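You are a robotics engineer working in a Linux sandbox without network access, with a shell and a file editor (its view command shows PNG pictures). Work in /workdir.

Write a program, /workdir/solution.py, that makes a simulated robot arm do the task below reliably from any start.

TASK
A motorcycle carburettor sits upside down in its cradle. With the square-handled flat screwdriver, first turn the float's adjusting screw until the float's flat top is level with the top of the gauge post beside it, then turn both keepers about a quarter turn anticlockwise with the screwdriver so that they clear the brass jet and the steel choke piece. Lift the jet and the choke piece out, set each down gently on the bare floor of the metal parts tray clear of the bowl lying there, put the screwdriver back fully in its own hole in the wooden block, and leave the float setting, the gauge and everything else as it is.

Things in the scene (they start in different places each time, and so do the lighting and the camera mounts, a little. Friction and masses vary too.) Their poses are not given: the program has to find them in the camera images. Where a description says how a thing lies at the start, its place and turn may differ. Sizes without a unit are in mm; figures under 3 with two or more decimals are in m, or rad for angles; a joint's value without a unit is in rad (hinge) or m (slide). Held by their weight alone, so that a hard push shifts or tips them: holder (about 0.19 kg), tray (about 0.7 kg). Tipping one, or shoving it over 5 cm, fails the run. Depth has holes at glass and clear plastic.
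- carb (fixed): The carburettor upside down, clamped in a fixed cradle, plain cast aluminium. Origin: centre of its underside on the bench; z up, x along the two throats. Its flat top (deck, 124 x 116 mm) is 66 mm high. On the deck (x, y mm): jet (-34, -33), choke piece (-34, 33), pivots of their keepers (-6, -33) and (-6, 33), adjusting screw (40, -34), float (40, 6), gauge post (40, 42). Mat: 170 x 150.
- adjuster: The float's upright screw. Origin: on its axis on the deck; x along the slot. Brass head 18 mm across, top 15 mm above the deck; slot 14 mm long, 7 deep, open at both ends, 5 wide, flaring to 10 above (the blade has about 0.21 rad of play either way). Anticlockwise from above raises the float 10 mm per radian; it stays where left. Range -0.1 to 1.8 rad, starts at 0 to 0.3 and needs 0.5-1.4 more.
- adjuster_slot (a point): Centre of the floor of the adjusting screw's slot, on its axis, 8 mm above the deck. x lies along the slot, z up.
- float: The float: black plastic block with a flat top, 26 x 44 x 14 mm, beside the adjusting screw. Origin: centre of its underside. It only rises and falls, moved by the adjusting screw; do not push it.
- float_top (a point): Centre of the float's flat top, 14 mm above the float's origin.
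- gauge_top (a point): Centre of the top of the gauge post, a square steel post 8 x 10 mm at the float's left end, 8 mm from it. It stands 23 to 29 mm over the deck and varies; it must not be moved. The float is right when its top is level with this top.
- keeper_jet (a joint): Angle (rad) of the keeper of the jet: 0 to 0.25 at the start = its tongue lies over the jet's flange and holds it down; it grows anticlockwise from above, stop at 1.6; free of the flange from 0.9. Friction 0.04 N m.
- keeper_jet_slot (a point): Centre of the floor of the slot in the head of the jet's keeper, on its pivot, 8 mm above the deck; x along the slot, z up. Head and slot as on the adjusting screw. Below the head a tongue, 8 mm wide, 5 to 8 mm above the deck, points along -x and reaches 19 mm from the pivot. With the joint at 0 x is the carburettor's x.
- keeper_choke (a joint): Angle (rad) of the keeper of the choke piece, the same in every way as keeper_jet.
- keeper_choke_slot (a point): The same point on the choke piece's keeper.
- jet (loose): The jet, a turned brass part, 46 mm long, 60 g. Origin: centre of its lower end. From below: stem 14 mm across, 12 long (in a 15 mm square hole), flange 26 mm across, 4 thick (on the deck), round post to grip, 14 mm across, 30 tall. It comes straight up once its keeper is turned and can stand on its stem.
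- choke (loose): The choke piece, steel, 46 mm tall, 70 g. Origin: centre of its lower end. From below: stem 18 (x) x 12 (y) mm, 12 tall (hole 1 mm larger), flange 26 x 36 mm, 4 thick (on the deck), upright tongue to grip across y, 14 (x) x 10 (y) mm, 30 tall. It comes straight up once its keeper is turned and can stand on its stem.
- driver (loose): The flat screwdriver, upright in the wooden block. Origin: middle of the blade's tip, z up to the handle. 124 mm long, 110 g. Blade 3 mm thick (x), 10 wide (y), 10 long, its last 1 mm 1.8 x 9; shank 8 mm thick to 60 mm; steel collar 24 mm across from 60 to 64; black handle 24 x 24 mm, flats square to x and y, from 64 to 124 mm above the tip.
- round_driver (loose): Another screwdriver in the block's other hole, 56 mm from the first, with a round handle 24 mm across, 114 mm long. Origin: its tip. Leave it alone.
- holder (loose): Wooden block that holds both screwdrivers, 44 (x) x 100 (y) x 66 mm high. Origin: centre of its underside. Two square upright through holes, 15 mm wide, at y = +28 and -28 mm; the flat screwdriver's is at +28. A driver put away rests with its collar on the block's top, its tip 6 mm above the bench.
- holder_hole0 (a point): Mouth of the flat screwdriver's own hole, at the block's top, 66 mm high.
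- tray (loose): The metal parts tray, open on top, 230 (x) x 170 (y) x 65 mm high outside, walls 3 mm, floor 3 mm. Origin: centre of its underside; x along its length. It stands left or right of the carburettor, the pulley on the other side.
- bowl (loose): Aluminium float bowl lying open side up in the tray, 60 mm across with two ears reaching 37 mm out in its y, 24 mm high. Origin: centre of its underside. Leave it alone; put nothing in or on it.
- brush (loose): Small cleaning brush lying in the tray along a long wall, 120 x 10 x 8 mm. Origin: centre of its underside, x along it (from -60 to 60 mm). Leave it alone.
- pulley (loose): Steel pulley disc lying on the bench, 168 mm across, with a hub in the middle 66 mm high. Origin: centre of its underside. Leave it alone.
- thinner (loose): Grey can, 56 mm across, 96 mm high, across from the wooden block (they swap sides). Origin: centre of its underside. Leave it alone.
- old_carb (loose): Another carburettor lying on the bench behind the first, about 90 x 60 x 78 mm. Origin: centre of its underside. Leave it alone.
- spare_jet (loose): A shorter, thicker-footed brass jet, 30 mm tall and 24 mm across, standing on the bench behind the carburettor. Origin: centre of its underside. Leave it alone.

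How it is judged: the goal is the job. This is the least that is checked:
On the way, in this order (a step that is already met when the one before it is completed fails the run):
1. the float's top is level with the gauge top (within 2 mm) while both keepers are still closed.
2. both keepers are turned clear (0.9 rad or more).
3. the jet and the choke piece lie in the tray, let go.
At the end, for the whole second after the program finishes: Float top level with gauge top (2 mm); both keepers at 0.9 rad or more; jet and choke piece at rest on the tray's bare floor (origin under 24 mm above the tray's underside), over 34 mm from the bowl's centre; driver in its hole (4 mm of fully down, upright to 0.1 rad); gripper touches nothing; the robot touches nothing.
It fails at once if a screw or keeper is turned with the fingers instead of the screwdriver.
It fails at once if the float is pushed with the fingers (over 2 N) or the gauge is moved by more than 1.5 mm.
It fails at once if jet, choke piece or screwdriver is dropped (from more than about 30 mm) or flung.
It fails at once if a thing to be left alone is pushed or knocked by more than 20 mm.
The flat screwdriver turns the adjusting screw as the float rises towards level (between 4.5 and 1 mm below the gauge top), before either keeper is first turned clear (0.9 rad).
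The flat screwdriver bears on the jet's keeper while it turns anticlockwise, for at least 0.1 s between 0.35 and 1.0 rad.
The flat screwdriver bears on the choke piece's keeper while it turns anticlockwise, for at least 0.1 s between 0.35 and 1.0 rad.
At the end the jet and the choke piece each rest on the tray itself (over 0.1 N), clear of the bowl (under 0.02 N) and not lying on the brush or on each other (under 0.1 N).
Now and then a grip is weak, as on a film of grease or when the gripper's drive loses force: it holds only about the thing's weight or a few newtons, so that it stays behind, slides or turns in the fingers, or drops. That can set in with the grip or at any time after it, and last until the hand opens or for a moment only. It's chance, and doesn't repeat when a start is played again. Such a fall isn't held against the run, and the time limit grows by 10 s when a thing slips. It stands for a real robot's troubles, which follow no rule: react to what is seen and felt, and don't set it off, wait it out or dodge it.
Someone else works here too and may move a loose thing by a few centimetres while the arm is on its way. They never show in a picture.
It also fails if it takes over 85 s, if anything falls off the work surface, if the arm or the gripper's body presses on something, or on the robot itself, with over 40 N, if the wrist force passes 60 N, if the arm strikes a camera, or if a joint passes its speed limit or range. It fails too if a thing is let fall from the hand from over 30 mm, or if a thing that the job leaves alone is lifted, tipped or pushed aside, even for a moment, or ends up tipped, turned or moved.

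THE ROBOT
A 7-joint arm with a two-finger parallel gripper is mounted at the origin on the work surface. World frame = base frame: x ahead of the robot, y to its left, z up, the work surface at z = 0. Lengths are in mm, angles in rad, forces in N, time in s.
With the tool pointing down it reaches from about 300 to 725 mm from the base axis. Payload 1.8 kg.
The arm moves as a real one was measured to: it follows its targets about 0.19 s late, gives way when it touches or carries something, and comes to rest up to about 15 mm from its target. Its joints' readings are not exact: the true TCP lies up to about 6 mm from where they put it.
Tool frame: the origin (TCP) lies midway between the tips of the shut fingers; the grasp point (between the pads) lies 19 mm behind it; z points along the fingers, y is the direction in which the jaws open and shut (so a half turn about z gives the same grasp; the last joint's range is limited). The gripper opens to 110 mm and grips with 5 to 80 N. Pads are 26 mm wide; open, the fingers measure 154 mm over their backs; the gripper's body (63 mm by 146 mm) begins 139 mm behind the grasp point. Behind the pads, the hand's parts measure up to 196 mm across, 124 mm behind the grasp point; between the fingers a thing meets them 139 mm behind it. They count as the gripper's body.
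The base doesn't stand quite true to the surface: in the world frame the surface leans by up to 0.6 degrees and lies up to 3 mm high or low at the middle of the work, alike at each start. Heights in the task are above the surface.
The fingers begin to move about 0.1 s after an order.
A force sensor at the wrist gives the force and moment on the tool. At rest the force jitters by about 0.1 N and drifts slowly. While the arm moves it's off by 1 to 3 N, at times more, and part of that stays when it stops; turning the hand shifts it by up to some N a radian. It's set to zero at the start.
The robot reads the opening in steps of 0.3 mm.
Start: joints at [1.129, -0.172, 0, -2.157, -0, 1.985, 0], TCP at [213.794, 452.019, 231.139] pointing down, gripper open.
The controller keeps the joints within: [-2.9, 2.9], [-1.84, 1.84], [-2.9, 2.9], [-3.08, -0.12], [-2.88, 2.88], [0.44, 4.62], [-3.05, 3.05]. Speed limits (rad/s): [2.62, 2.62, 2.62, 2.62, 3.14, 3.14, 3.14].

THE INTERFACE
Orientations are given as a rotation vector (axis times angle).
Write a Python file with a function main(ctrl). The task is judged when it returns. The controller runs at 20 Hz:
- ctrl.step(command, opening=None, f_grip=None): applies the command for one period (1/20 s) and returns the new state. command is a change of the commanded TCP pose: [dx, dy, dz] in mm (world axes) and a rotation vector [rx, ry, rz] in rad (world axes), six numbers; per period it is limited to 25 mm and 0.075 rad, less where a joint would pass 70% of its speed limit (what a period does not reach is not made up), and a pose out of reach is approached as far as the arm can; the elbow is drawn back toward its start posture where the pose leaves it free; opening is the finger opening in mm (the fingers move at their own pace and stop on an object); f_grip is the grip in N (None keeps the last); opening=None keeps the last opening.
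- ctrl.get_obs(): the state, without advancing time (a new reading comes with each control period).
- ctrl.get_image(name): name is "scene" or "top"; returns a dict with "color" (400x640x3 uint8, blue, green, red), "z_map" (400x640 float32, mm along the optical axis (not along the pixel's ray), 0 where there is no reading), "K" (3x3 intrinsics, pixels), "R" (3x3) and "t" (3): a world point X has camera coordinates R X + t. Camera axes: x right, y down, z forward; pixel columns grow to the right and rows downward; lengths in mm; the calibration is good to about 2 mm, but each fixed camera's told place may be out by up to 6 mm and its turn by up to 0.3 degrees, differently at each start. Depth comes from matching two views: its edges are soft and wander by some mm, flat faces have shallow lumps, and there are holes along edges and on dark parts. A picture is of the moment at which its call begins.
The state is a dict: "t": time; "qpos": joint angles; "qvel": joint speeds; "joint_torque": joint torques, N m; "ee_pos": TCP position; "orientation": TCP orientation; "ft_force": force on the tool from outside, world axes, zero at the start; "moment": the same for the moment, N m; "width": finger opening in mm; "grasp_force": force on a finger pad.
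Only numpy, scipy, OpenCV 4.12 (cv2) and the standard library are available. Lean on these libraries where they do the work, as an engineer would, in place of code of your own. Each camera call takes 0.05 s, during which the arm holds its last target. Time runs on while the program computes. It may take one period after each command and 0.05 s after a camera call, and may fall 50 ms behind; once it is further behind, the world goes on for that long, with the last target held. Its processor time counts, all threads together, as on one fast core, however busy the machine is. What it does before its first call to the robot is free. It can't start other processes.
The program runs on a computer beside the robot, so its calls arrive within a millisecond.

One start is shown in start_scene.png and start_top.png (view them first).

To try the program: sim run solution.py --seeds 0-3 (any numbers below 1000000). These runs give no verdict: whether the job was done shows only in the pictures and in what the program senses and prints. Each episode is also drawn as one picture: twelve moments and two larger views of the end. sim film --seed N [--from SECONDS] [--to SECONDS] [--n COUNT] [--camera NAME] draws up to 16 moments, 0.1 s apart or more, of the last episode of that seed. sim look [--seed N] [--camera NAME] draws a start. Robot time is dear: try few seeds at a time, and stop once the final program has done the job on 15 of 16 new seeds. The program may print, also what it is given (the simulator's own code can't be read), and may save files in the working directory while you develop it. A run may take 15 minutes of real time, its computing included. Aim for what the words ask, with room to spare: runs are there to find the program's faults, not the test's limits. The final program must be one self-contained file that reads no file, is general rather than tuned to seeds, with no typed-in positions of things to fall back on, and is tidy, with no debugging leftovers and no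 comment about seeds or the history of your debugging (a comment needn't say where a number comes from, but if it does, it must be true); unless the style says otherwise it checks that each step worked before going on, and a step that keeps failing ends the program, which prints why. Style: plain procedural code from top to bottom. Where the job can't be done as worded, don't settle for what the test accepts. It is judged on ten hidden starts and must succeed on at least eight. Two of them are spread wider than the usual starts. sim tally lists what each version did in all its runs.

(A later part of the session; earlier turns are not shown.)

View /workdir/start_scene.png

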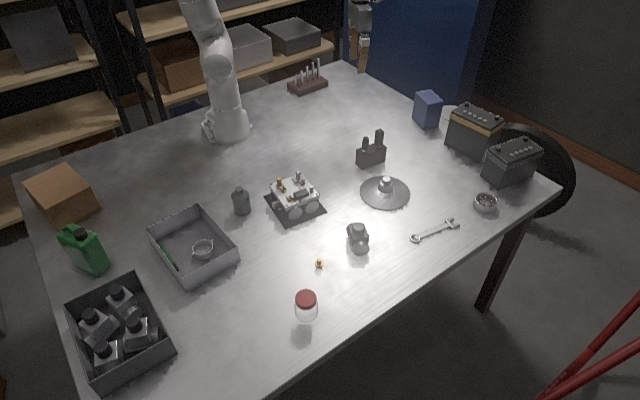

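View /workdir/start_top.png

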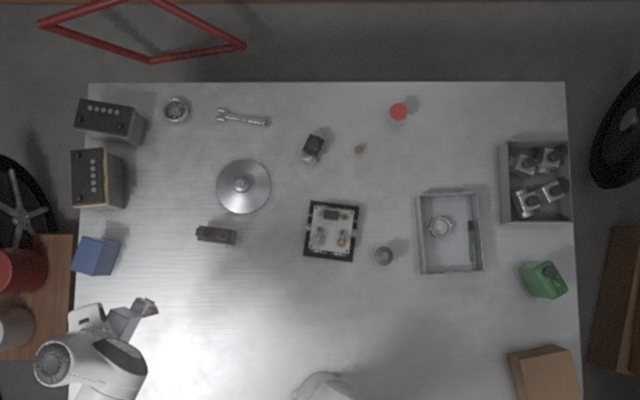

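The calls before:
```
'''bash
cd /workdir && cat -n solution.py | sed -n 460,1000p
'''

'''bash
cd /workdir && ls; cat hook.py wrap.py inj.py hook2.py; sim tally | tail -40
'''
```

```text
   460	    goal = Rotation.from_rotvec(lead[3:]) * pointing_down(past[3][3])
   461	    shift = past[3][:3] + lead[:3] - goal.apply(arm.tip) - arm.sent[0]
   462	    spin = (goal * arm.sent[1].inv()).as_rotvec()
   463	    command = np.r_[shift / max(1, np.linalg.norm(shift) / 24.5), spin / max(1, np.linalg.norm(spin) / 0.074)]
   464	    command /= max(1, np.max(np.abs(inverse @ command) / JOINT_STEP))
   465	    arm.sent = (arm.sent[0] + command[:3], Rotation.from_rotvec(command[3:]) * arm.sent[1])
   466	    arm.obs = arm.ctrl.step(command, opening=arm.opening, f_grip=arm.grip * (HARDER if arm.tightened else 1))
   467	    arm.wrenches.append(np.r_[arm.obs["ft_force"], arm.obs["moment"]])
   468	    if arm.weight and grip_is_weak():
   469	        arm.slackened = arm.tightened = True
   470	
   471	
   472	def grip_is_weak():
   473	    return arm.obs["grasp_force"] < 0.75 * arm.grip
   474	
   475	
   476	def fingers_are_empty():
   477	    return arm.obs["width"] < 1.5 and arm.obs["grasp_force"] < 2
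   478	
   479	
   480	def holding():
   481	    return arm.weight > 0 and not fingers_are_empty()
   482	
   483	
   484	def wrench(periods=1):
   485	    return np.mean(arm.wrenches[-periods:], 0)
   486	
   487	
   488	def tip_force(zero):
   489	    """Force on the working point. Sideways it is read from the moment, which is far less noisy."""
   490	    change = wrench() - zero
   491	    return np.cross(UP, change[3:]) * 1000 / (SENSOR_TO_TCP + arm.tip[2]) + change[2] * UP
   492	
   493	
   494	def hold(periods, press=0.0):
   495	    for _ in range(periods):
   496	        servo(arm.targets[-1], press)
   497	
   498	
   499	def settle(tolerance, least=4):
   500	    hold(least)
   501	    for _ in range(25):
   502	        if np.linalg.norm((where() - arm.targets[-1]) * [1, 1, 0.5, 30]) < tolerance:
   503	            break
   504	        hold(1)
   505	
   506	
   507	def move(*poses, speed=190.0, spin=1.25, press=0.0):
   508	    """Go through the poses with rounded corners. Returns the poses passed and the torques about the tool."""
   509	    knots = np.array([arm.targets[-1], *poses])
   510	    legs = np.diff(knots, axis=0)
   511	    lengths = np.linalg.norm(legs[:, :3], axis=1)
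   512	    speeds = np.minimum(speed, 40 + 22 * np.sqrt(lengths))
   513	    times = np.r_[0, np.cumsum(np.maximum(lengths / speeds, np.abs(legs[:, 3]) / spin) + 1e-3)]
   514	    window = np.hanning(9 if speeds.max() < 200 else 13)[1:-1]
   515	    clock = np.arange(2 - len(window), np.ceil(times[-1] / DT) + len(window)) * DT
   516	    path = [np.convolve(np.interp(clock, times, knot), window / window.sum(), "valid") for knot in knots.T]
   517	    passed, torques = [], []
   518	    for target in np.transpose(path):
   519	        servo(target, press)
   520	        heading = (arm.targets[2] - arm.targets[0])[:3]
   521	        if -arm.obs["ft_force"] @ heading > 16 * max(np.linalg.norm(heading), 1):
   522	            arm.targets = [where()] * 5
   523	            raise Setback("something is in the way")
   524	        passed.append(where())
   525	        torques.append(Rotation.from_rotvec(arm.obs["orientation"]).apply(UP) @ arm.obs["moment"])
   526	    return np.array(passed), np.array(torques)
   527	
   528	
   529	def travel(goal, height=CLEAR):
   530	    """Go up to a safe height, round the robot's base, and down to the goal."""
   531	    start = arm.targets[-1]
   532	    share = np.linspace(0, 1, 2 + int(apart(start, goal) // 250))
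   533	    ends = [(np.hypot(*p[:2]), np.arctan2(p[1], p[0]), max(height, p[2]), p[3]) for p in (start, goal)]
   534	    radius, bearing, level, yaw = (a + share * (b - a) for a, b in zip(*ends))
   535	    move(*np.c_[radius * np.cos(bearing), radius * np.sin(bearing), level, yaw], goal, speed=380)
   536	
   537	
   538	def feel(direction, distance, speed, force, yielding=False):
   539	    """Advance until something stops the tip and pushes back with `force` N. Returns the pose there, or None.
   540	
   541	    With `yielding`, the hand gives way to sideways forces as it goes.
   542	    """
   543	    start, zero = arm.targets[-1].copy(), wrench(3)
   544	    touch, push = where(), 0.0
   545	    for step in range(1, int(distance / speed / DT) + 7):
   546	        servo(start + np.r_[direction * min(distance, (step - 0.5) * speed * DT), 0])
   547	        last_touch, last_push = touch, push
   548	        touch, felt = where(), tip_force(zero)
   549	        push = -felt @ direction
   550	        stalled = (touch - last_touch)[:3] @ direction < 0.35 * speed * DT
   551	        if step > 4 and stalled and min(push, last_push) > force:
   552	            overrun = (arm.targets[-1] - touch)[:3] @ direction
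   553	            arm.targets = [arm.targets[-1] - np.r_[overrun * direction, 0]] * 5
   554	            return touch
   555	        if yielding and step > 4:
   556	            start[:2] += (felt[:2] - felt[:2].clip(-0.25, 0.25)).clip(-0.6, 0.6)
   557	    return None
   558	
   559	
   560	def close_fingers(thickness):
   561	    """Close on a thing, moving over to it if one finger meets it first."""
   562	    zero, start, shift = wrench(3), arm.targets[-1], 0.0
   563	    jaws = turn(start[3])[:, 1]
   564	    for arm.opening in np.arange(arm.obs["width"] - 2, thickness - 6, -2.0):
   565	        push = tip_force(zero) @ jaws
   566	        if not shift and abs(push) > 0.25:
   567	            shift = np.sign(push) * np.clip((arm.obs["width"] - thickness) / 2, 0.01, 8)
   568	        servo(start + np.r_[shift * jaws, 0])
   569	    arm.opening = 0.0
   570	    hold(4)
   571	
   572	
   573	def grip(thickness, weight, force):
   574	    """Take hold of a thing, afresh if the pads do not press."""
   575	    opening, arm.grip = arm.obs["width"], force
   576	    close_fingers(thickness)
   577	    for _ in range(2):
   578	        if grip_is_weak() and not fingers_are_empty():
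   579	            say("the grip is weak: gripping afresh")
   580	            release(opening)
   581	            close_fingers(thickness)
   582	    arm.weight, arm.slackened = weight, False
   583	
   584	
   585	def release(opening):
   586	    arm.weight, arm.tightened = 0.0, False
   587	    for arm.opening in np.linspace(arm.obs["width"], opening, 7)[1:]:
   588	        hold(1)
   589	    hold(2)
   590	    set_tip(np.zeros(3))
   591	
   592	
   593	# ------------------------------------------------------------------ finding things
   594	
   595	def survey():
   596	    """Find everything. Poses from the two cameras and from the joints differ by small offsets."""
   597	    top, scene = look("top", 3), look("scene")
   598	    world.heights, world.plane = height_map(top)
   599	    world.carb_in_top = find(top, "carburettor", carb_relief, 124, CARB_SHAPE, carb_is_flipped)
   600	    holder = find(top, "wooden block", holder_relief, 80, BLOCK_SHAPE + HANDLE_SHAPE, holder_is_flipped)
   601	    tray = find(top, "tray", tray_relief, 164, TRAY_SHAPE)
   602	    tray[2] = world.plane @ [*tray[:2], 1]
   603	    world.bowl, world.brush = find_bowl(world.heights, tray), find_brush(top, tray)
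   604	    require(world.bowl is not None, "cannot find the bowl")
   605	    world.holder = find_near(scene, BLOCK_SHAPE + HANDLE_SHAPE, holder)
   606	    world.tray = find_near(scene, TRAY_SHAPE, tray)
   607	    world.scene_to_top = world.scene_to_robot = holder - world.holder
   608	    world.tray_to_top = tray - world.tray
   609	    world.free_side = -np.sign(local(world.carb_in_top, tray)[1])
   610	    world.carb, world.carb_felt = None, False
   611	
   612	
   613	def hand_offset(view):
   614	    """From where the scene camera sees the gripper's body to where the joints put it."""
   615	    axis = Rotation.from_rotvec(arm.obs["orientation"]).apply(UP)
   616	    pose = np.r_[arm.obs["ee_pos"] - HAND_TO_TCP * axis, where()[3]]
   617	    return pose - find_near(view, HAND_SHAPE, pose)
   618	
   619	
   620	def from_top(pose):
   621	    """A pose with x, y from the top camera and z above the bench, as the joints would give it."""
   622	    xy = pose[:2] - world.carb_in_top[:2]
   623	    return np.r_[world.carb[:2] + xy, world.carb[2] + world.plane[:2] @ xy + pose[2], pose[3]]
   624	
   625	
   626	def over_deck(pose):
   627	    return pose[2] - world.carb[2] - DECK - world.plane[:2] @ (pose - world.carb)[:2]
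   628	
   629	
   630	def on_deck(x, y, height, yaw=0.0):
   631	    return at(world.carb, x, y, DECK + height, yaw)
   632	
   633	
   634	def step_aside(side):
   635	    """Take the arm out of the top camera's way, to the left (+1) or right (-1); returns the height map."""
   636	    bearing = np.arctan2(world.carb[1], world.carb[0]) + 0.75 * side
   637	    travel(np.r_[400 * np.cos(bearing), 400 * np.sin(bearing), 200, arm.targets[-1][3]])
   638	    hold(3)
   639	    return height_map(look("top"))[0]
   640	
   641	
   642	# ------------------------------------------------------------------ screwdriver
   643	
   644	def driver_is_in_hole():
   645	    """Lift the open hand out of the way and look."""
   646	    move(raised(arm.targets[-1], max(arm.targets[-1][2], CLEAR + 10)), speed=300)
   647	    return depth_support(look("scene"), HANDLE_SHAPE, world.holder) > 0.4
   648	
   649	
   650	def reach_for_driver():
   651	    """Bring the open fingers round the handle."""
   652	    arm.opening = 46.0
   653	    for _ in range(3):
   654	        hover = at(world.holder + world.scene_to_robot, 0, HOLE_Y, 160, QUARTER)
   655	        travel(hover)
   656	        settle(4)
   657	        view = look("scene")
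   658	        world.holder = follow(view, "wooden block", BLOCK_SHAPE + HANDLE_SHAPE, world.holder)
   659	        world.scene_to_robot = hand_offset(view)
   660	        grasp = at(world.holder + world.scene_to_robot, 0, HOLE_Y, TIP_IN_HOLE + DRIVER_REACH, QUARTER)
   661	        if apart(grasp, hover) < 25:
   662	            break
   663	    if not world.carb_felt:
   664	        world.carb = world.carb_in_top - world.scene_to_top + world.scene_to_robot
   665	    world.block = refine(view, BLOCK_SHAPE, world.holder, False)
   666	    move(raised(grasp, grasp[2] + 72), grasp, speed=130)
   667	
   668	
   669	def draw_driver():
   670	    """Grip the handle and pull the screwdriver out of its hole."""
   671	    settle(1.5)
   672	    grip(24, 1.1, DRIVER_GRIP)
   673	    if not 19 < arm.obs["width"] < 26:
   674	        release(46)
   675	        raise Setback("the fingers did not close on the handle")
   676	    set_tip([0, 0, DRIVER_REACH])
   677	    world.hole, world.as_grasped, world.tip_known = where(), True, False
   678	    move(raised(world.hole, world.hole[2] + 70), speed=150)
   679	    check_grip()
   680	
   681	
   682	def check_grip():
   683	    require(holding(), "the screwdriver has left the fingers")
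   684	    require(not arm.slackened, "the grip on the screwdriver slackened")
   685	
   686	
   687	def feel_deck():
   688	    """Touch the deck, for its height or the tip's place along the hand, and try the grip by pressing."""
   689	    arm.slackened = False
   690	    start = 16 if world.as_grasped else 45
   691	    height = CLEAR if apart(where(), world.carb) > 100 else world.carb[2] + DECK + 55
   692	    travel(on_deck(*BARE_DECK, start, QUARTER + ROCK), height)
   693	    settle(4)
   694	    touch = feel(-UP, start + 22, 28, 1.1)
   695	    require(touch is not None, "the blade did not feel the deck")
   696	    world.as_grasped &= abs(over_deck(touch)) < 12
   697	    if world.as_grasped and not world.carb_felt:
   698	        world.carb[2] += np.clip(over_deck(touch), -6, 6)
   699	    set_tip(arm.tip + over_deck(touch) * UP)
   700	    move(arm.targets[-1] - [0, 0, 1.5, 0], press=1)
   701	    check_grip()
   702	    require(over_deck(where()) > -0.6, "the screwdriver gives way in the fingers")
   703	
   704	
   705	def feel_edge(axis, side):
   706	    """Touch one of the deck's edges from outside; returns the tip's pose."""
   707	    settle(3)
   708	    touch = feel(-side * turn(world.carb[3])[:, axis], 30, 25, 0.8)
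   709	    check_grip()
   710	    require(touch is not None, "the blade did not feel the deck's edge")
   711	    return touch
   712	
   713	
   714	def rock_on_edge():
   715	    """Rock the blade's flat on the deck's near edge. Returns the tip's x and yaw as it lies flat.
   716	
   717	    There the contact jumps from one end of the blade to the other, which puts a kink in the tip's path.
   718	    """
   719	    pressed = local(world.carb, feel_edge(0, -1))[0] + 8
   720	    move(on_deck(pressed, 0, -5, QUARTER + ROCK))
   721	    poses, _ = move(on_deck(pressed, 0, -5, QUARTER - ROCK), spin=0.6)
   722	    check_grip()
   723	    yaws = poses[:, 3] - on_deck(0, 0, 0, QUARTER)[3]
   724	    rocking = np.abs(yaws) < ROCK - 0.025
   725	    yaws, xs = yaws[rocking], local(world.carb, poses[rocking])[:, 0]
   726	    kinks = np.linspace(-0.17, 0.17, 69)
   727	    fits = [np.linalg.lstsq(np.c_[np.ones_like(yaws), yaws - kink, np.abs(yaws - kink)], xs, rcond=None)
   728	            for kink in kinks]
   729	    best = np.argmin([misfit.sum() if misfit.size else np.inf for _, misfit, _, _ in fits])
   730	    x, _, sharpness = fits[best][0]
   731	    require(0.4 < -sharpness / BLADE_HALF_WIDE < 1.5, "the blade did not rock on the deck's edge")
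   732	    return x, kinks[best]
   733	
   734	
   735	def feel_carb_and_tip():
   736	    """Find the deck's place (once) and how the blade sits in the hand (after every grasp or slip).
   737	
   738	    The blade's flat is on the hand's axis whatever the grasp, so it finds the deck's edges; the
   739	    narrow side then tells how far the tip is off that axis along the pads.
   740	    """
   741	    feel_deck()
   742	    outside, yaw = -DECK_HALF_X - 17, QUARTER + ROCK
   743	    move(on_deck(*BARE_DECK, 14, yaw), on_deck(outside - 2, 0, 14, yaw), on_deck(outside, 0, -5, yaw))
   744	    x, world.twist = rock_on_edge()
   745	    if not world.carb_felt:
   746	        world.carb[:3] = place(world.carb, [x + DECK_HALF_X + BLADE_HALF_THICK, 0, 0])
   747	    poses, torques = move(on_deck(outside, 0, -5, QUARTER - ROCK), on_deck(outside, 0, -5))
   748	    steady = np.abs(poses[:, 3] - poses[-1, 3] - 0.66) < 0.55
   749	    world.idle_torque = np.polyfit(poses[steady, 3], torques[steady], 1)
   750	    touch = feel_edge(0, -1)
   751	    offset = -(local(world.carb, touch)[0] + DECK_HALF_X + BLADE_HALF_WIDE) * np.cos(touch[3] - world.carb[3])
   752	    set_tip(arm.tip + [offset, 0, 0])
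   753	    if world.as_grasped:
   754	        world.hole[:3] += pointing_down(world.hole[3]).apply([offset, 0, 0])
   755	    if not world.carb_felt:
   756	        side = world.free_side
   757	        y = side * (DECK_HALF_Y + 17)
   758	        move(on_deck(outside + 4, 0, -5), on_deck(outside + 4, 0, 10), on_deck(outside + 8, y, 10),
   759	             on_deck(-40, y, 10), on_deck(-40, y, -5))
   760	        y = local(world.carb, feel_edge(1, side))[1]
   761	        world.carb[:3] = place(world.carb, [0, y - side * (DECK_HALF_Y + BLADE_HALF_THICK), 0])
   762	    x, y, z = local(world.carb, arm.targets[-1])
   763	    move(at(world.carb, 1.05 * x, 1.05 * y, z))
   764	    world.carb_felt = world.tip_known = True
   765	    world.as_grasped = False
   766	
   767	
   768	def hop(goal):
   769	    """Carry the tip across the deck, over whatever may stand in the way."""
   770	    start = arm.targets[-1]
   771	    over_posts = max(local(world.carb, start)[0], local(world.carb, goal)[0]) > 15 or over_deck(start) > 20
   772	    height = world.carb[2] + DECK + (42 if over_posts else 25)
   773	    move(raised(start, height), raised(goal, height), goal)
   774	
   775	
   776	def feel_gauge():
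   777	    hop(on_deck(*GAUGE, 32))
   778	    settle(1.5)
   779	    touch = feel(-UP, 12, 9, 0.8)
   780	    check_grip()
   781	    require(touch is not None and 22 < over_deck(touch) < 30, "the blade did not feel the gauge post")
   782	    return over_deck(touch)
   783	
   784	
   785	def seat_blade(name):
   786	    """Put the blade on the floor of a slot; world.angles holds the slot's likely angles."""
   787	    angle = world.angles[name][0] + world.twist
   788	    hop(on_deck(*SCREWS[name], 18, angle))
   789	    settle(1.6)
   790	    touch = feel(-UP, 12.5, 22, 2.0)
   791	    hold(2, 2)
   792	    if touch is not None and over_deck(where()) > SLOT_FLOOR + 0.7:
   793	        move(*[on_deck(*SCREWS[name], SLOT_FLOOR, angle + wiggle) for wiggle in (0.15, -0.15, 0)], press=2)
   794	    check_grip()
   795	    height = over_deck(where())
   796	    if height > SLOT_FLOOR + 0.7:
   797	        world.angles[name].append(world.angles[name].pop(0))
   798	    require(touch is not None and abs(height - SLOT_FLOOR) <= 0.7,
   799	            f"the blade stopped {height - SLOT_FLOOR:.1f} mm from the floor of the {name}'s slot")
   800	
   801	
   802	def turn_screw(name, angle):
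   803	    """Turn a screw anticlockwise to an angle, and check that the blade was driving it to the end."""
   804	    seat_blade(name)
   805	    start = world.angles[name][0]
   806	    end = raised(on_deck(*SCREWS[name], SLOT_FLOOR, angle + world.twist + BLADE_LEAD), where()[2])
   807	    world.angles[name] = [angle, start, (start + angle) / 2]
   808	    poses, torques = move(end, press=2)
   809	    hold(3, 2)
   810	    reached = angle + where()[3] - end[3]
   811	    late = np.abs(poses[:, 3] - min(end[3] - 0.25, on_deck(0, 0, 0, 1.2)[3])) < 0.2
   812	    load = np.median(torques[late] - np.polyval(world.idle_torque, poses[late, 3])) if late.any() else 0.0
   813	    move(end - [0, 0, 0, 0.2])
   814	    require(holding(), "the screwdriver has left the fingers")
   815	    require(abs(reached - angle) < 0.1, f"the {name} is stuck")
   816	    require(load > 0.02 or angle - start < 0.4, f"the blade did not drive the {name}")
   817	    say(f"{name} turned to {reached:.2f} rad against {load:.3f} N m")
   818	
   819	
   820	def put_driver_back():
   821	    """Stand the screwdriver in its hole, trying round about if the blade misses, and let go."""
   822	    travel(raised(world.hole, CLEAR))
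   823	    settle(4)
   824	    block = follow(look("scene"), "wooden block", BLOCK_SHAPE, world.block)
   825	    if apart(block, world.block) > 6:
   826	        world.hole[:2] += (place(block, [0, HOLE_Y, 0]) - place(world.block, [0, HOLE_Y, 0]))[:2]
   827	        world.hole[3] += block[3] - world.block[3]
   828	        world.holder = world.block = block
   829	    require(holding(), "the screwdriver has left the fingers")
   830	    seat = world.hole[2]
   831	    height = seat + (72 if world.tip_known and not arm.slackened else 100)
   832	    tries = sorted(np.ndindex(7, 3), key=lambda ij: np.hypot(ij[0] - 3, 1.5 * (ij[1] - 1)))
   833	    for i, j in tries:
   834	        aim = np.r_[place(world.hole, [4.5 * (i - 3), 5.0 * (j - 1), 0]), world.hole[3]]
   835	        move(raised(arm.targets[-1], max(height, arm.targets[-1][2])), raised(aim, max(height, arm.targets[-1][2])),
   836	             raised(aim, height))
   837	        settle(1.3)
   838	        touch = feel(-UP, height - seat + 25, 45, 1.3, yielding=True)
   839	        require(holding(), "the screwdriver has left the fingers")
   840	        if touch is None or touch[2] < seat + 36:
   841	            break
   842	        height = touch[2] + 13
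   843	    else:
   844	        raise Setback("the blade does not find the hole")
   845	    if touch is not None and touch[2] > seat + 3:
   846	        feel(-UP, touch[2] - seat, 30, 2.0, yielding=True)
   847	    say(f"screwdriver put back, {where()[2] - seat:.1f} mm from the height it was taken at")
   848	    world.hole[:2] = where()[:2]
   849	    release(46)
   850	
   851	
   852	def do_screws():
   853	    """Level the float, open the keepers and put the screwdriver back, mending slips on the way."""
   854	    world.angles, world.tip_known = {name: [0.14] for name in SCREWS}, False
   855	    left, fresh_grip = list(SCREWS), False
   856	    for _ in range(6):
   857	        if arm.weight and not holding():
   858	            release(46)
   859	            require(driver_is_in_hole(), "the screwdriver has fallen, and this program cannot stand it up again")
   860	        try:
   861	            if left and not arm.weight:
   862	                reach_for_driver()
   863	                draw_driver()
   864	            elif left and fresh_grip:
   865	                put_driver_back()
   866	                move(world.hole + [0, 0, DRIVER_REACH, 0])
   867	                draw_driver()
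   868	            while left:
   869	                if not world.tip_known:
   870	                    feel_carb_and_tip()
   871	                if left[0] == ADJUSTER:
   872	                    gauge = feel_gauge()
   873	                    say(f"gauge top is {gauge:.1f} mm over the deck")
   874	                    turn_screw(ADJUSTER, (gauge - FLOAT_AT_ZERO) / FLOAT_PER_RAD)
   875	                else:
   876	                    turn_screw(left[0], KEEPER_OPEN)
   877	                left.pop(0)
   878	                if left:
   879	                    check_grip()
   880	            if arm.weight:
   881	                put_driver_back()
   882	        except Setback as setback:
   883	            say(f"setback: {setback}")
   884	            # A grip that is weak now, or that failed the tip's measuring for no known reason, is renewed.
   885	            fresh_grip = grip_is_weak() or not (world.tip_known or arm.slackened)
   886	            world.tip_known = world.as_grasped = False
   887	        else:
   888	            require(driver_is_in_hole(), "the screwdriver is not standing in its hole")
   889	            return
   890	    raise Setback("the work with the screwdriver keeps failing")
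   891	
   892	
   893	# ------------------------------------------------------------------ jet and choke piece
   894	
   895	def pick_part(grasp, thickness, opening):
   896	    arm.opening = opening
   897	    travel(raised(grasp, grasp[2] + 36))
   898	    settle(2.5)
   899	    move(grasp, speed=100)
   900	    settle(1.2)
   901	    grip(thickness, 0.65, PART_GRIP)
   902	    require(holding(), "the fingers closed on nothing")
   903	    move(raised(grasp, grasp[2] + 30), speed=60)
   904	    hold(2)
   905	    require(holding(), "it stayed behind")
   906	
   907	
   908	def look_at_tray():
   909	    """Update the tray and the bowl in it."""
   910	    world.tray = follow(look("scene"), "tray", TRAY_SHAPE, world.tray)
   911	    bowl = find_bowl(height_map(look("top"))[0], world.tray + world.tray_to_top)
   912	    world.bowl = world.bowl if bowl is None else bowl
   913	
   914	
   915	def tray_pose():
   916	    return from_top(raised(world.tray + world.tray_to_top, 0))
   917	
   918	
   919	def free_spot(others, margin):
   920	    """The spot on the tray's floor, off the walls, with the most room round it."""
   921	    spots = np.stack(np.meshgrid(np.linspace(margin - 112, 112 - margin, 31),
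   922	                                 np.linspace(margin - 74, 74 - margin, 15), [0]), -1).reshape(-1, 3)
   923	    room = [apart(spots, world.bowl) - 37, *(apart(spots, other) - 22 for other in others),
   924	            apart(spots[:, None], world.brush).min(1) - 5,
   925	            2 * (750 - np.hypot(*place(tray_pose(), spots).T[:2]))]
   926	    best = np.min(room, 0).argmax()
   927	    require(np.min(room, 0)[best] > 24, "there is no room on the tray's floor")
   928	    return spots[best, :2]
   929	
   930	
   931	def set_down(others, margin):
   932	    """Stand the held part in the tray; returns its spot in the tray's frame."""
   933	    pickup = raised(arm.targets[-1], CLEAR)
   934	    for _ in range(3):
   935	        look_at_tray()
   936	        spot, tray = free_spot(others, margin), world.tray
   937	        travel(at(tray_pose(), *spot, 125))
   938	        hold(4)
   939	        require(holding(), "it fell on the way")
   940	        world.tray = follow(look("scene"), "tray", TRAY_SHAPE, tray)
   941	        if apart(world.tray, tray) < 8:
   942	            break
   943	        travel(pickup)
   944	        hold(4)
   945	    else:
   946	        raise Setback("the tray keeps moving")
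   947	    move(at(tray_pose(), *spot, 3 + PART_REACH + 24))
   948	    settle(3)
   949	    touch = feel(-UP, 55, 30, 1.0)
   950	    require(holding(), "it fell into the tray")
   951	    require(touch is not None, "it does not meet the tray's floor")
   952	    release(arm.obs["width"] + 20)
   953	    return spot
   954	
   955	
   956	def lies_well(thing, others):
   957	    """Whether a thing rests on the tray's floor, clear of the bowl, the brush and the other part."""
   958	    points = local(world.tray + world.tray_to_top, np.c_[thing.points, np.zeros(len(thing.points))])
   959	    return (inside(points[:, 0], points[:, 1], 224, 164).all() and apart(points, world.bowl).min() > 38
   960	            and apart(points[:, None], world.brush).min() > 7
   961	            and all(apart(points, other).min() > 22 for other in others))
   962	
   963	
   964	def find_part(heights, near, others):
   965	    """The new thing of a part's size that is nearest to a point, other than the other part and the float."""
   966	    tray, float_top = world.tray + world.tray_to_top, place(world.carb_in_top, [*FLOAT, 0])
   967	    things = [thing for thing in new_things(heights, 150, 2200)
   968	              if (apart(thing.pose, float_top) > 20 or thing.top > 18)
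   969	              and all(apart(local(tray, thing.pose), other) > 20 for other in others)]
   970	    require(things, "cannot see where it is")
   971	    return min(things, key=lambda thing: apart(from_top(thing.pose), near))
   972	
   973	
   974	def move_part(name, spots, in_seat):
   975	    """Bring a part to the tray, from its seat or from where it has fallen; records its spot."""
   976	    seat, thickness = PARTS[name]
   977	    others = [spot for other, spot in spots.items() if other != name]
   978	    near = arm.targets[-1] if name not in spots else at(tray_pose(), *spots[name], 0)
   979	    for _ in range(4):
   980	        try:
   981	            if not in_seat:
   982	                heights = step_aside(world.free_side)
   983	                look_at_tray()
   984	                in_seat = np.nanmax(heights[apart(MAP_XY, place(world.carb_in_top, [*seat, 0])) < 8]) > DECK + 22
   985	            if in_seat:
   986	                pick_part(on_deck(*seat, PART_REACH - 12), thickness, 32)
   987	                spots[name] = set_down(others, 40)
   988	            else:
   989	                thing = find_part(heights, near, others)
   990	                if lies_well(thing, others):
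   991	                    spots[name] = local(world.tray + world.tray_to_top, thing.pose)[:2]
   992	                else:
   993	                    pick_part(at(from_top(thing.pose), 0, 0, max(4, thing.top - 20)), 26, 54)
   994	                    spots[name] = set_down(others, 50)
   995	            say(f"{name} is in the tray")
   996	            return
   997	        except Setback as setback:
   998	            say(f"setback with the {name}: {setback}")
   999	            near, in_seat = arm.targets[-1], False
  1000	            if holding():
```

```text
a.png
b.png
cap.py
ctl.py
d
dev.py
dev_miss.py
dev_weak.py
e1.py
e2.py
fake.py
hook.py
hook2.py
idn.py
idn2.py
inj.py
job.py
job_x.py
keep15.png
kin.py
lp.py
lq.py
off.py
off2.py
per.py
pics
plot.py
solution.py
start_scene.png
start_top.png
t1.py
tune.py
v.py
v1.py
v10.py
v11.py
v12.py
v13.py
v14.py
v2.py
v3.py
v4.py
v5.py
v6.py
v7.py
v8.py
v9.py
wrap.py

_ts = turn_screw
def turn_screw(name, angle):
    _ts(name, angle)
    if name == ADJUSTER: world.want = angle * 10 + 15
    if name.startswith("choke") and not arm.slackened:
        hop(on_deck(*FLOAT, 32, 1.57)); settle(2); t = feel(-UP, 14, 9, 0.7)
        say("FLOAT-GAUGE %.2f" % (over_deck(t) - world.want))
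_g = grip
def grip(a, b, c):
    p = arm.targets[-1].copy(); z = wrench(3); _g(a, b, c); w = arm.obs['width']; say("grip %.1f shift %.1f f %s" % (w, apart(p, arm.targets[-1]), tip_force(z)))
_f = feel_carb_and_tip
def feel_carb_and_tip():
    c = world.carb.copy(); _f(); say("carb corr %s tip %s twist %.3f" % (world.carb - c, arm.tip, world.twist))

_sb = seat_blade
def seat_blade(name):
    _sb(name); say("  seat %s" % (local(world.carb, where())[:2] - SCREWS[name]))

import pickle as _pk
_main = main
class _Log:
    def __init__(s, c): s.c = c; s.L = []; s.I = []
    def get_obs(s): return s.c.get_obs()
    def get_image(s, n):
        im = s.c.get_image(n); s.I.append((n, s.c.get_obs(), im)) if len(s.I) < 32 else 0; return im
    def step(s, d, **k):
        o = s.c.step(d, **k); s.L.append((o, arm.targets[0].copy(), arm.tip.copy(), k)); return o
def main(ctrl):
    np.set_printoptions(precision=2, suppress=True, linewidth=150)
    c = _Log(ctrl)
    try: _main(c)
    finally:
        n = '%d' % abs(c.I[0][2]['t'][2] * 100 % 10000); print('log', n)
        _pk.dump((c.L, c.I), open('/workdir/d/log_%s.pkl' % n, 'wb'))

_step = _Log.step
_S = dict(t0=None)
def _inj(s, d, **k):
    t = arm.obs['t']
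    if MODE == 'weak':      # long loss of drive force after the float is set, until the hand opens
        if hasattr(world, 'want') and _S.get('on', True):
            if k['opening'] > 30: _S['on'] = False
            else: k['f_grip'] = 10
        if arm.weight == 0.65 and 'p' not in _S and arm.targets[0][2] > 125 and apart(where(), world.carb) > 70:
            _S['p'] = t
        if 'p' in _S and t < _S['p'] + .3: k['opening'] = 25
    if MODE == 'miss':      # dip before the second keeper, hole misplaced, second part falls early
        if 30 < t < 30.2: k['f_grip'] = 10
        if t > 25 and 'h' not in _S: _S['h'] = 1; world.hole[1] += 7
        if arm.weight == 0.65 and 'p' not in _S and arm.targets[0][2] > 150:
            _S['p'] = t
        if 'p' in _S and t < _S['p'] + .3: k['opening'] = 25
    return _step(s, d, **k)
_Log.step = _inj

_ts = turn_screw
def turn_screw(name, angle):
    _ts(name, angle); world.want = 0
version 1, cap.py: 6 runs, on seeds 0-5; peak wrist force 0 N, highest fall 0 mm, largest shift of a thing to be left alone 0 mm
version 2, e1.py: 1 runs, on seeds 0; peak wrist force 2 N, highest fall 0 mm, largest shift of a thing to be left alone 0 mm
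version 3, e2.py: 1 runs, on seeds 2; peak wrist force 2 N, highest fall 0 mm, largest shift of a thing to be left alone 0 mm
version 4, dev.py: 1 runs, on seeds 0; peak wrist force 8 N, highest fall 0 mm, largest shift of a thing to be left alone 0 mm
version 5, dev.py: 2 runs, on seeds 1-2; peak wrist force 4 N, highest fall 0 mm, largest shift of a thing to be left alone 0 mm
version 6, dev.py: 8 runs, on seeds 3-10; peak wrist force 38 N, highest fall 101 mm, largest shift of a thing to be left alone 2 mm
version 7, dev.py: 8 runs, on seeds 11-18; peak wrist force 10 N, highest fall 7 mm, largest shift of a thing to be left alone 1 mm
version 8, dev.py: 3 runs, on seeds 10,15,18; peak wrist force 10 N, highest fall 71 mm, largest shift of a thing to be left alone 0 mm
version 9, dev.py: 4 runs, on seeds 10,15,18-19; peak wrist force 10 N, highest fall 0 mm, largest shift of a thing to be left alone 1 mm
version 10, dev.py: 6 runs, on seeds 10,15,20-23; peak wrist force 10 N, highest fall 0 mm, largest shift of a thing to be left alone 0 mm
version 11, dev_weak.py: 2 runs, on seeds 24-25; peak wrist force 11 N, highest fall 110 mm, largest shift of a thing to be left alone 146 mm
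version 12, dev_miss.py: 2 runs, on seeds 26-27; peak wrist force 10 N, highest fall 164 mm, largest shift of a thing to be left alone 128 mm
The program as it stands hasn't run.
```

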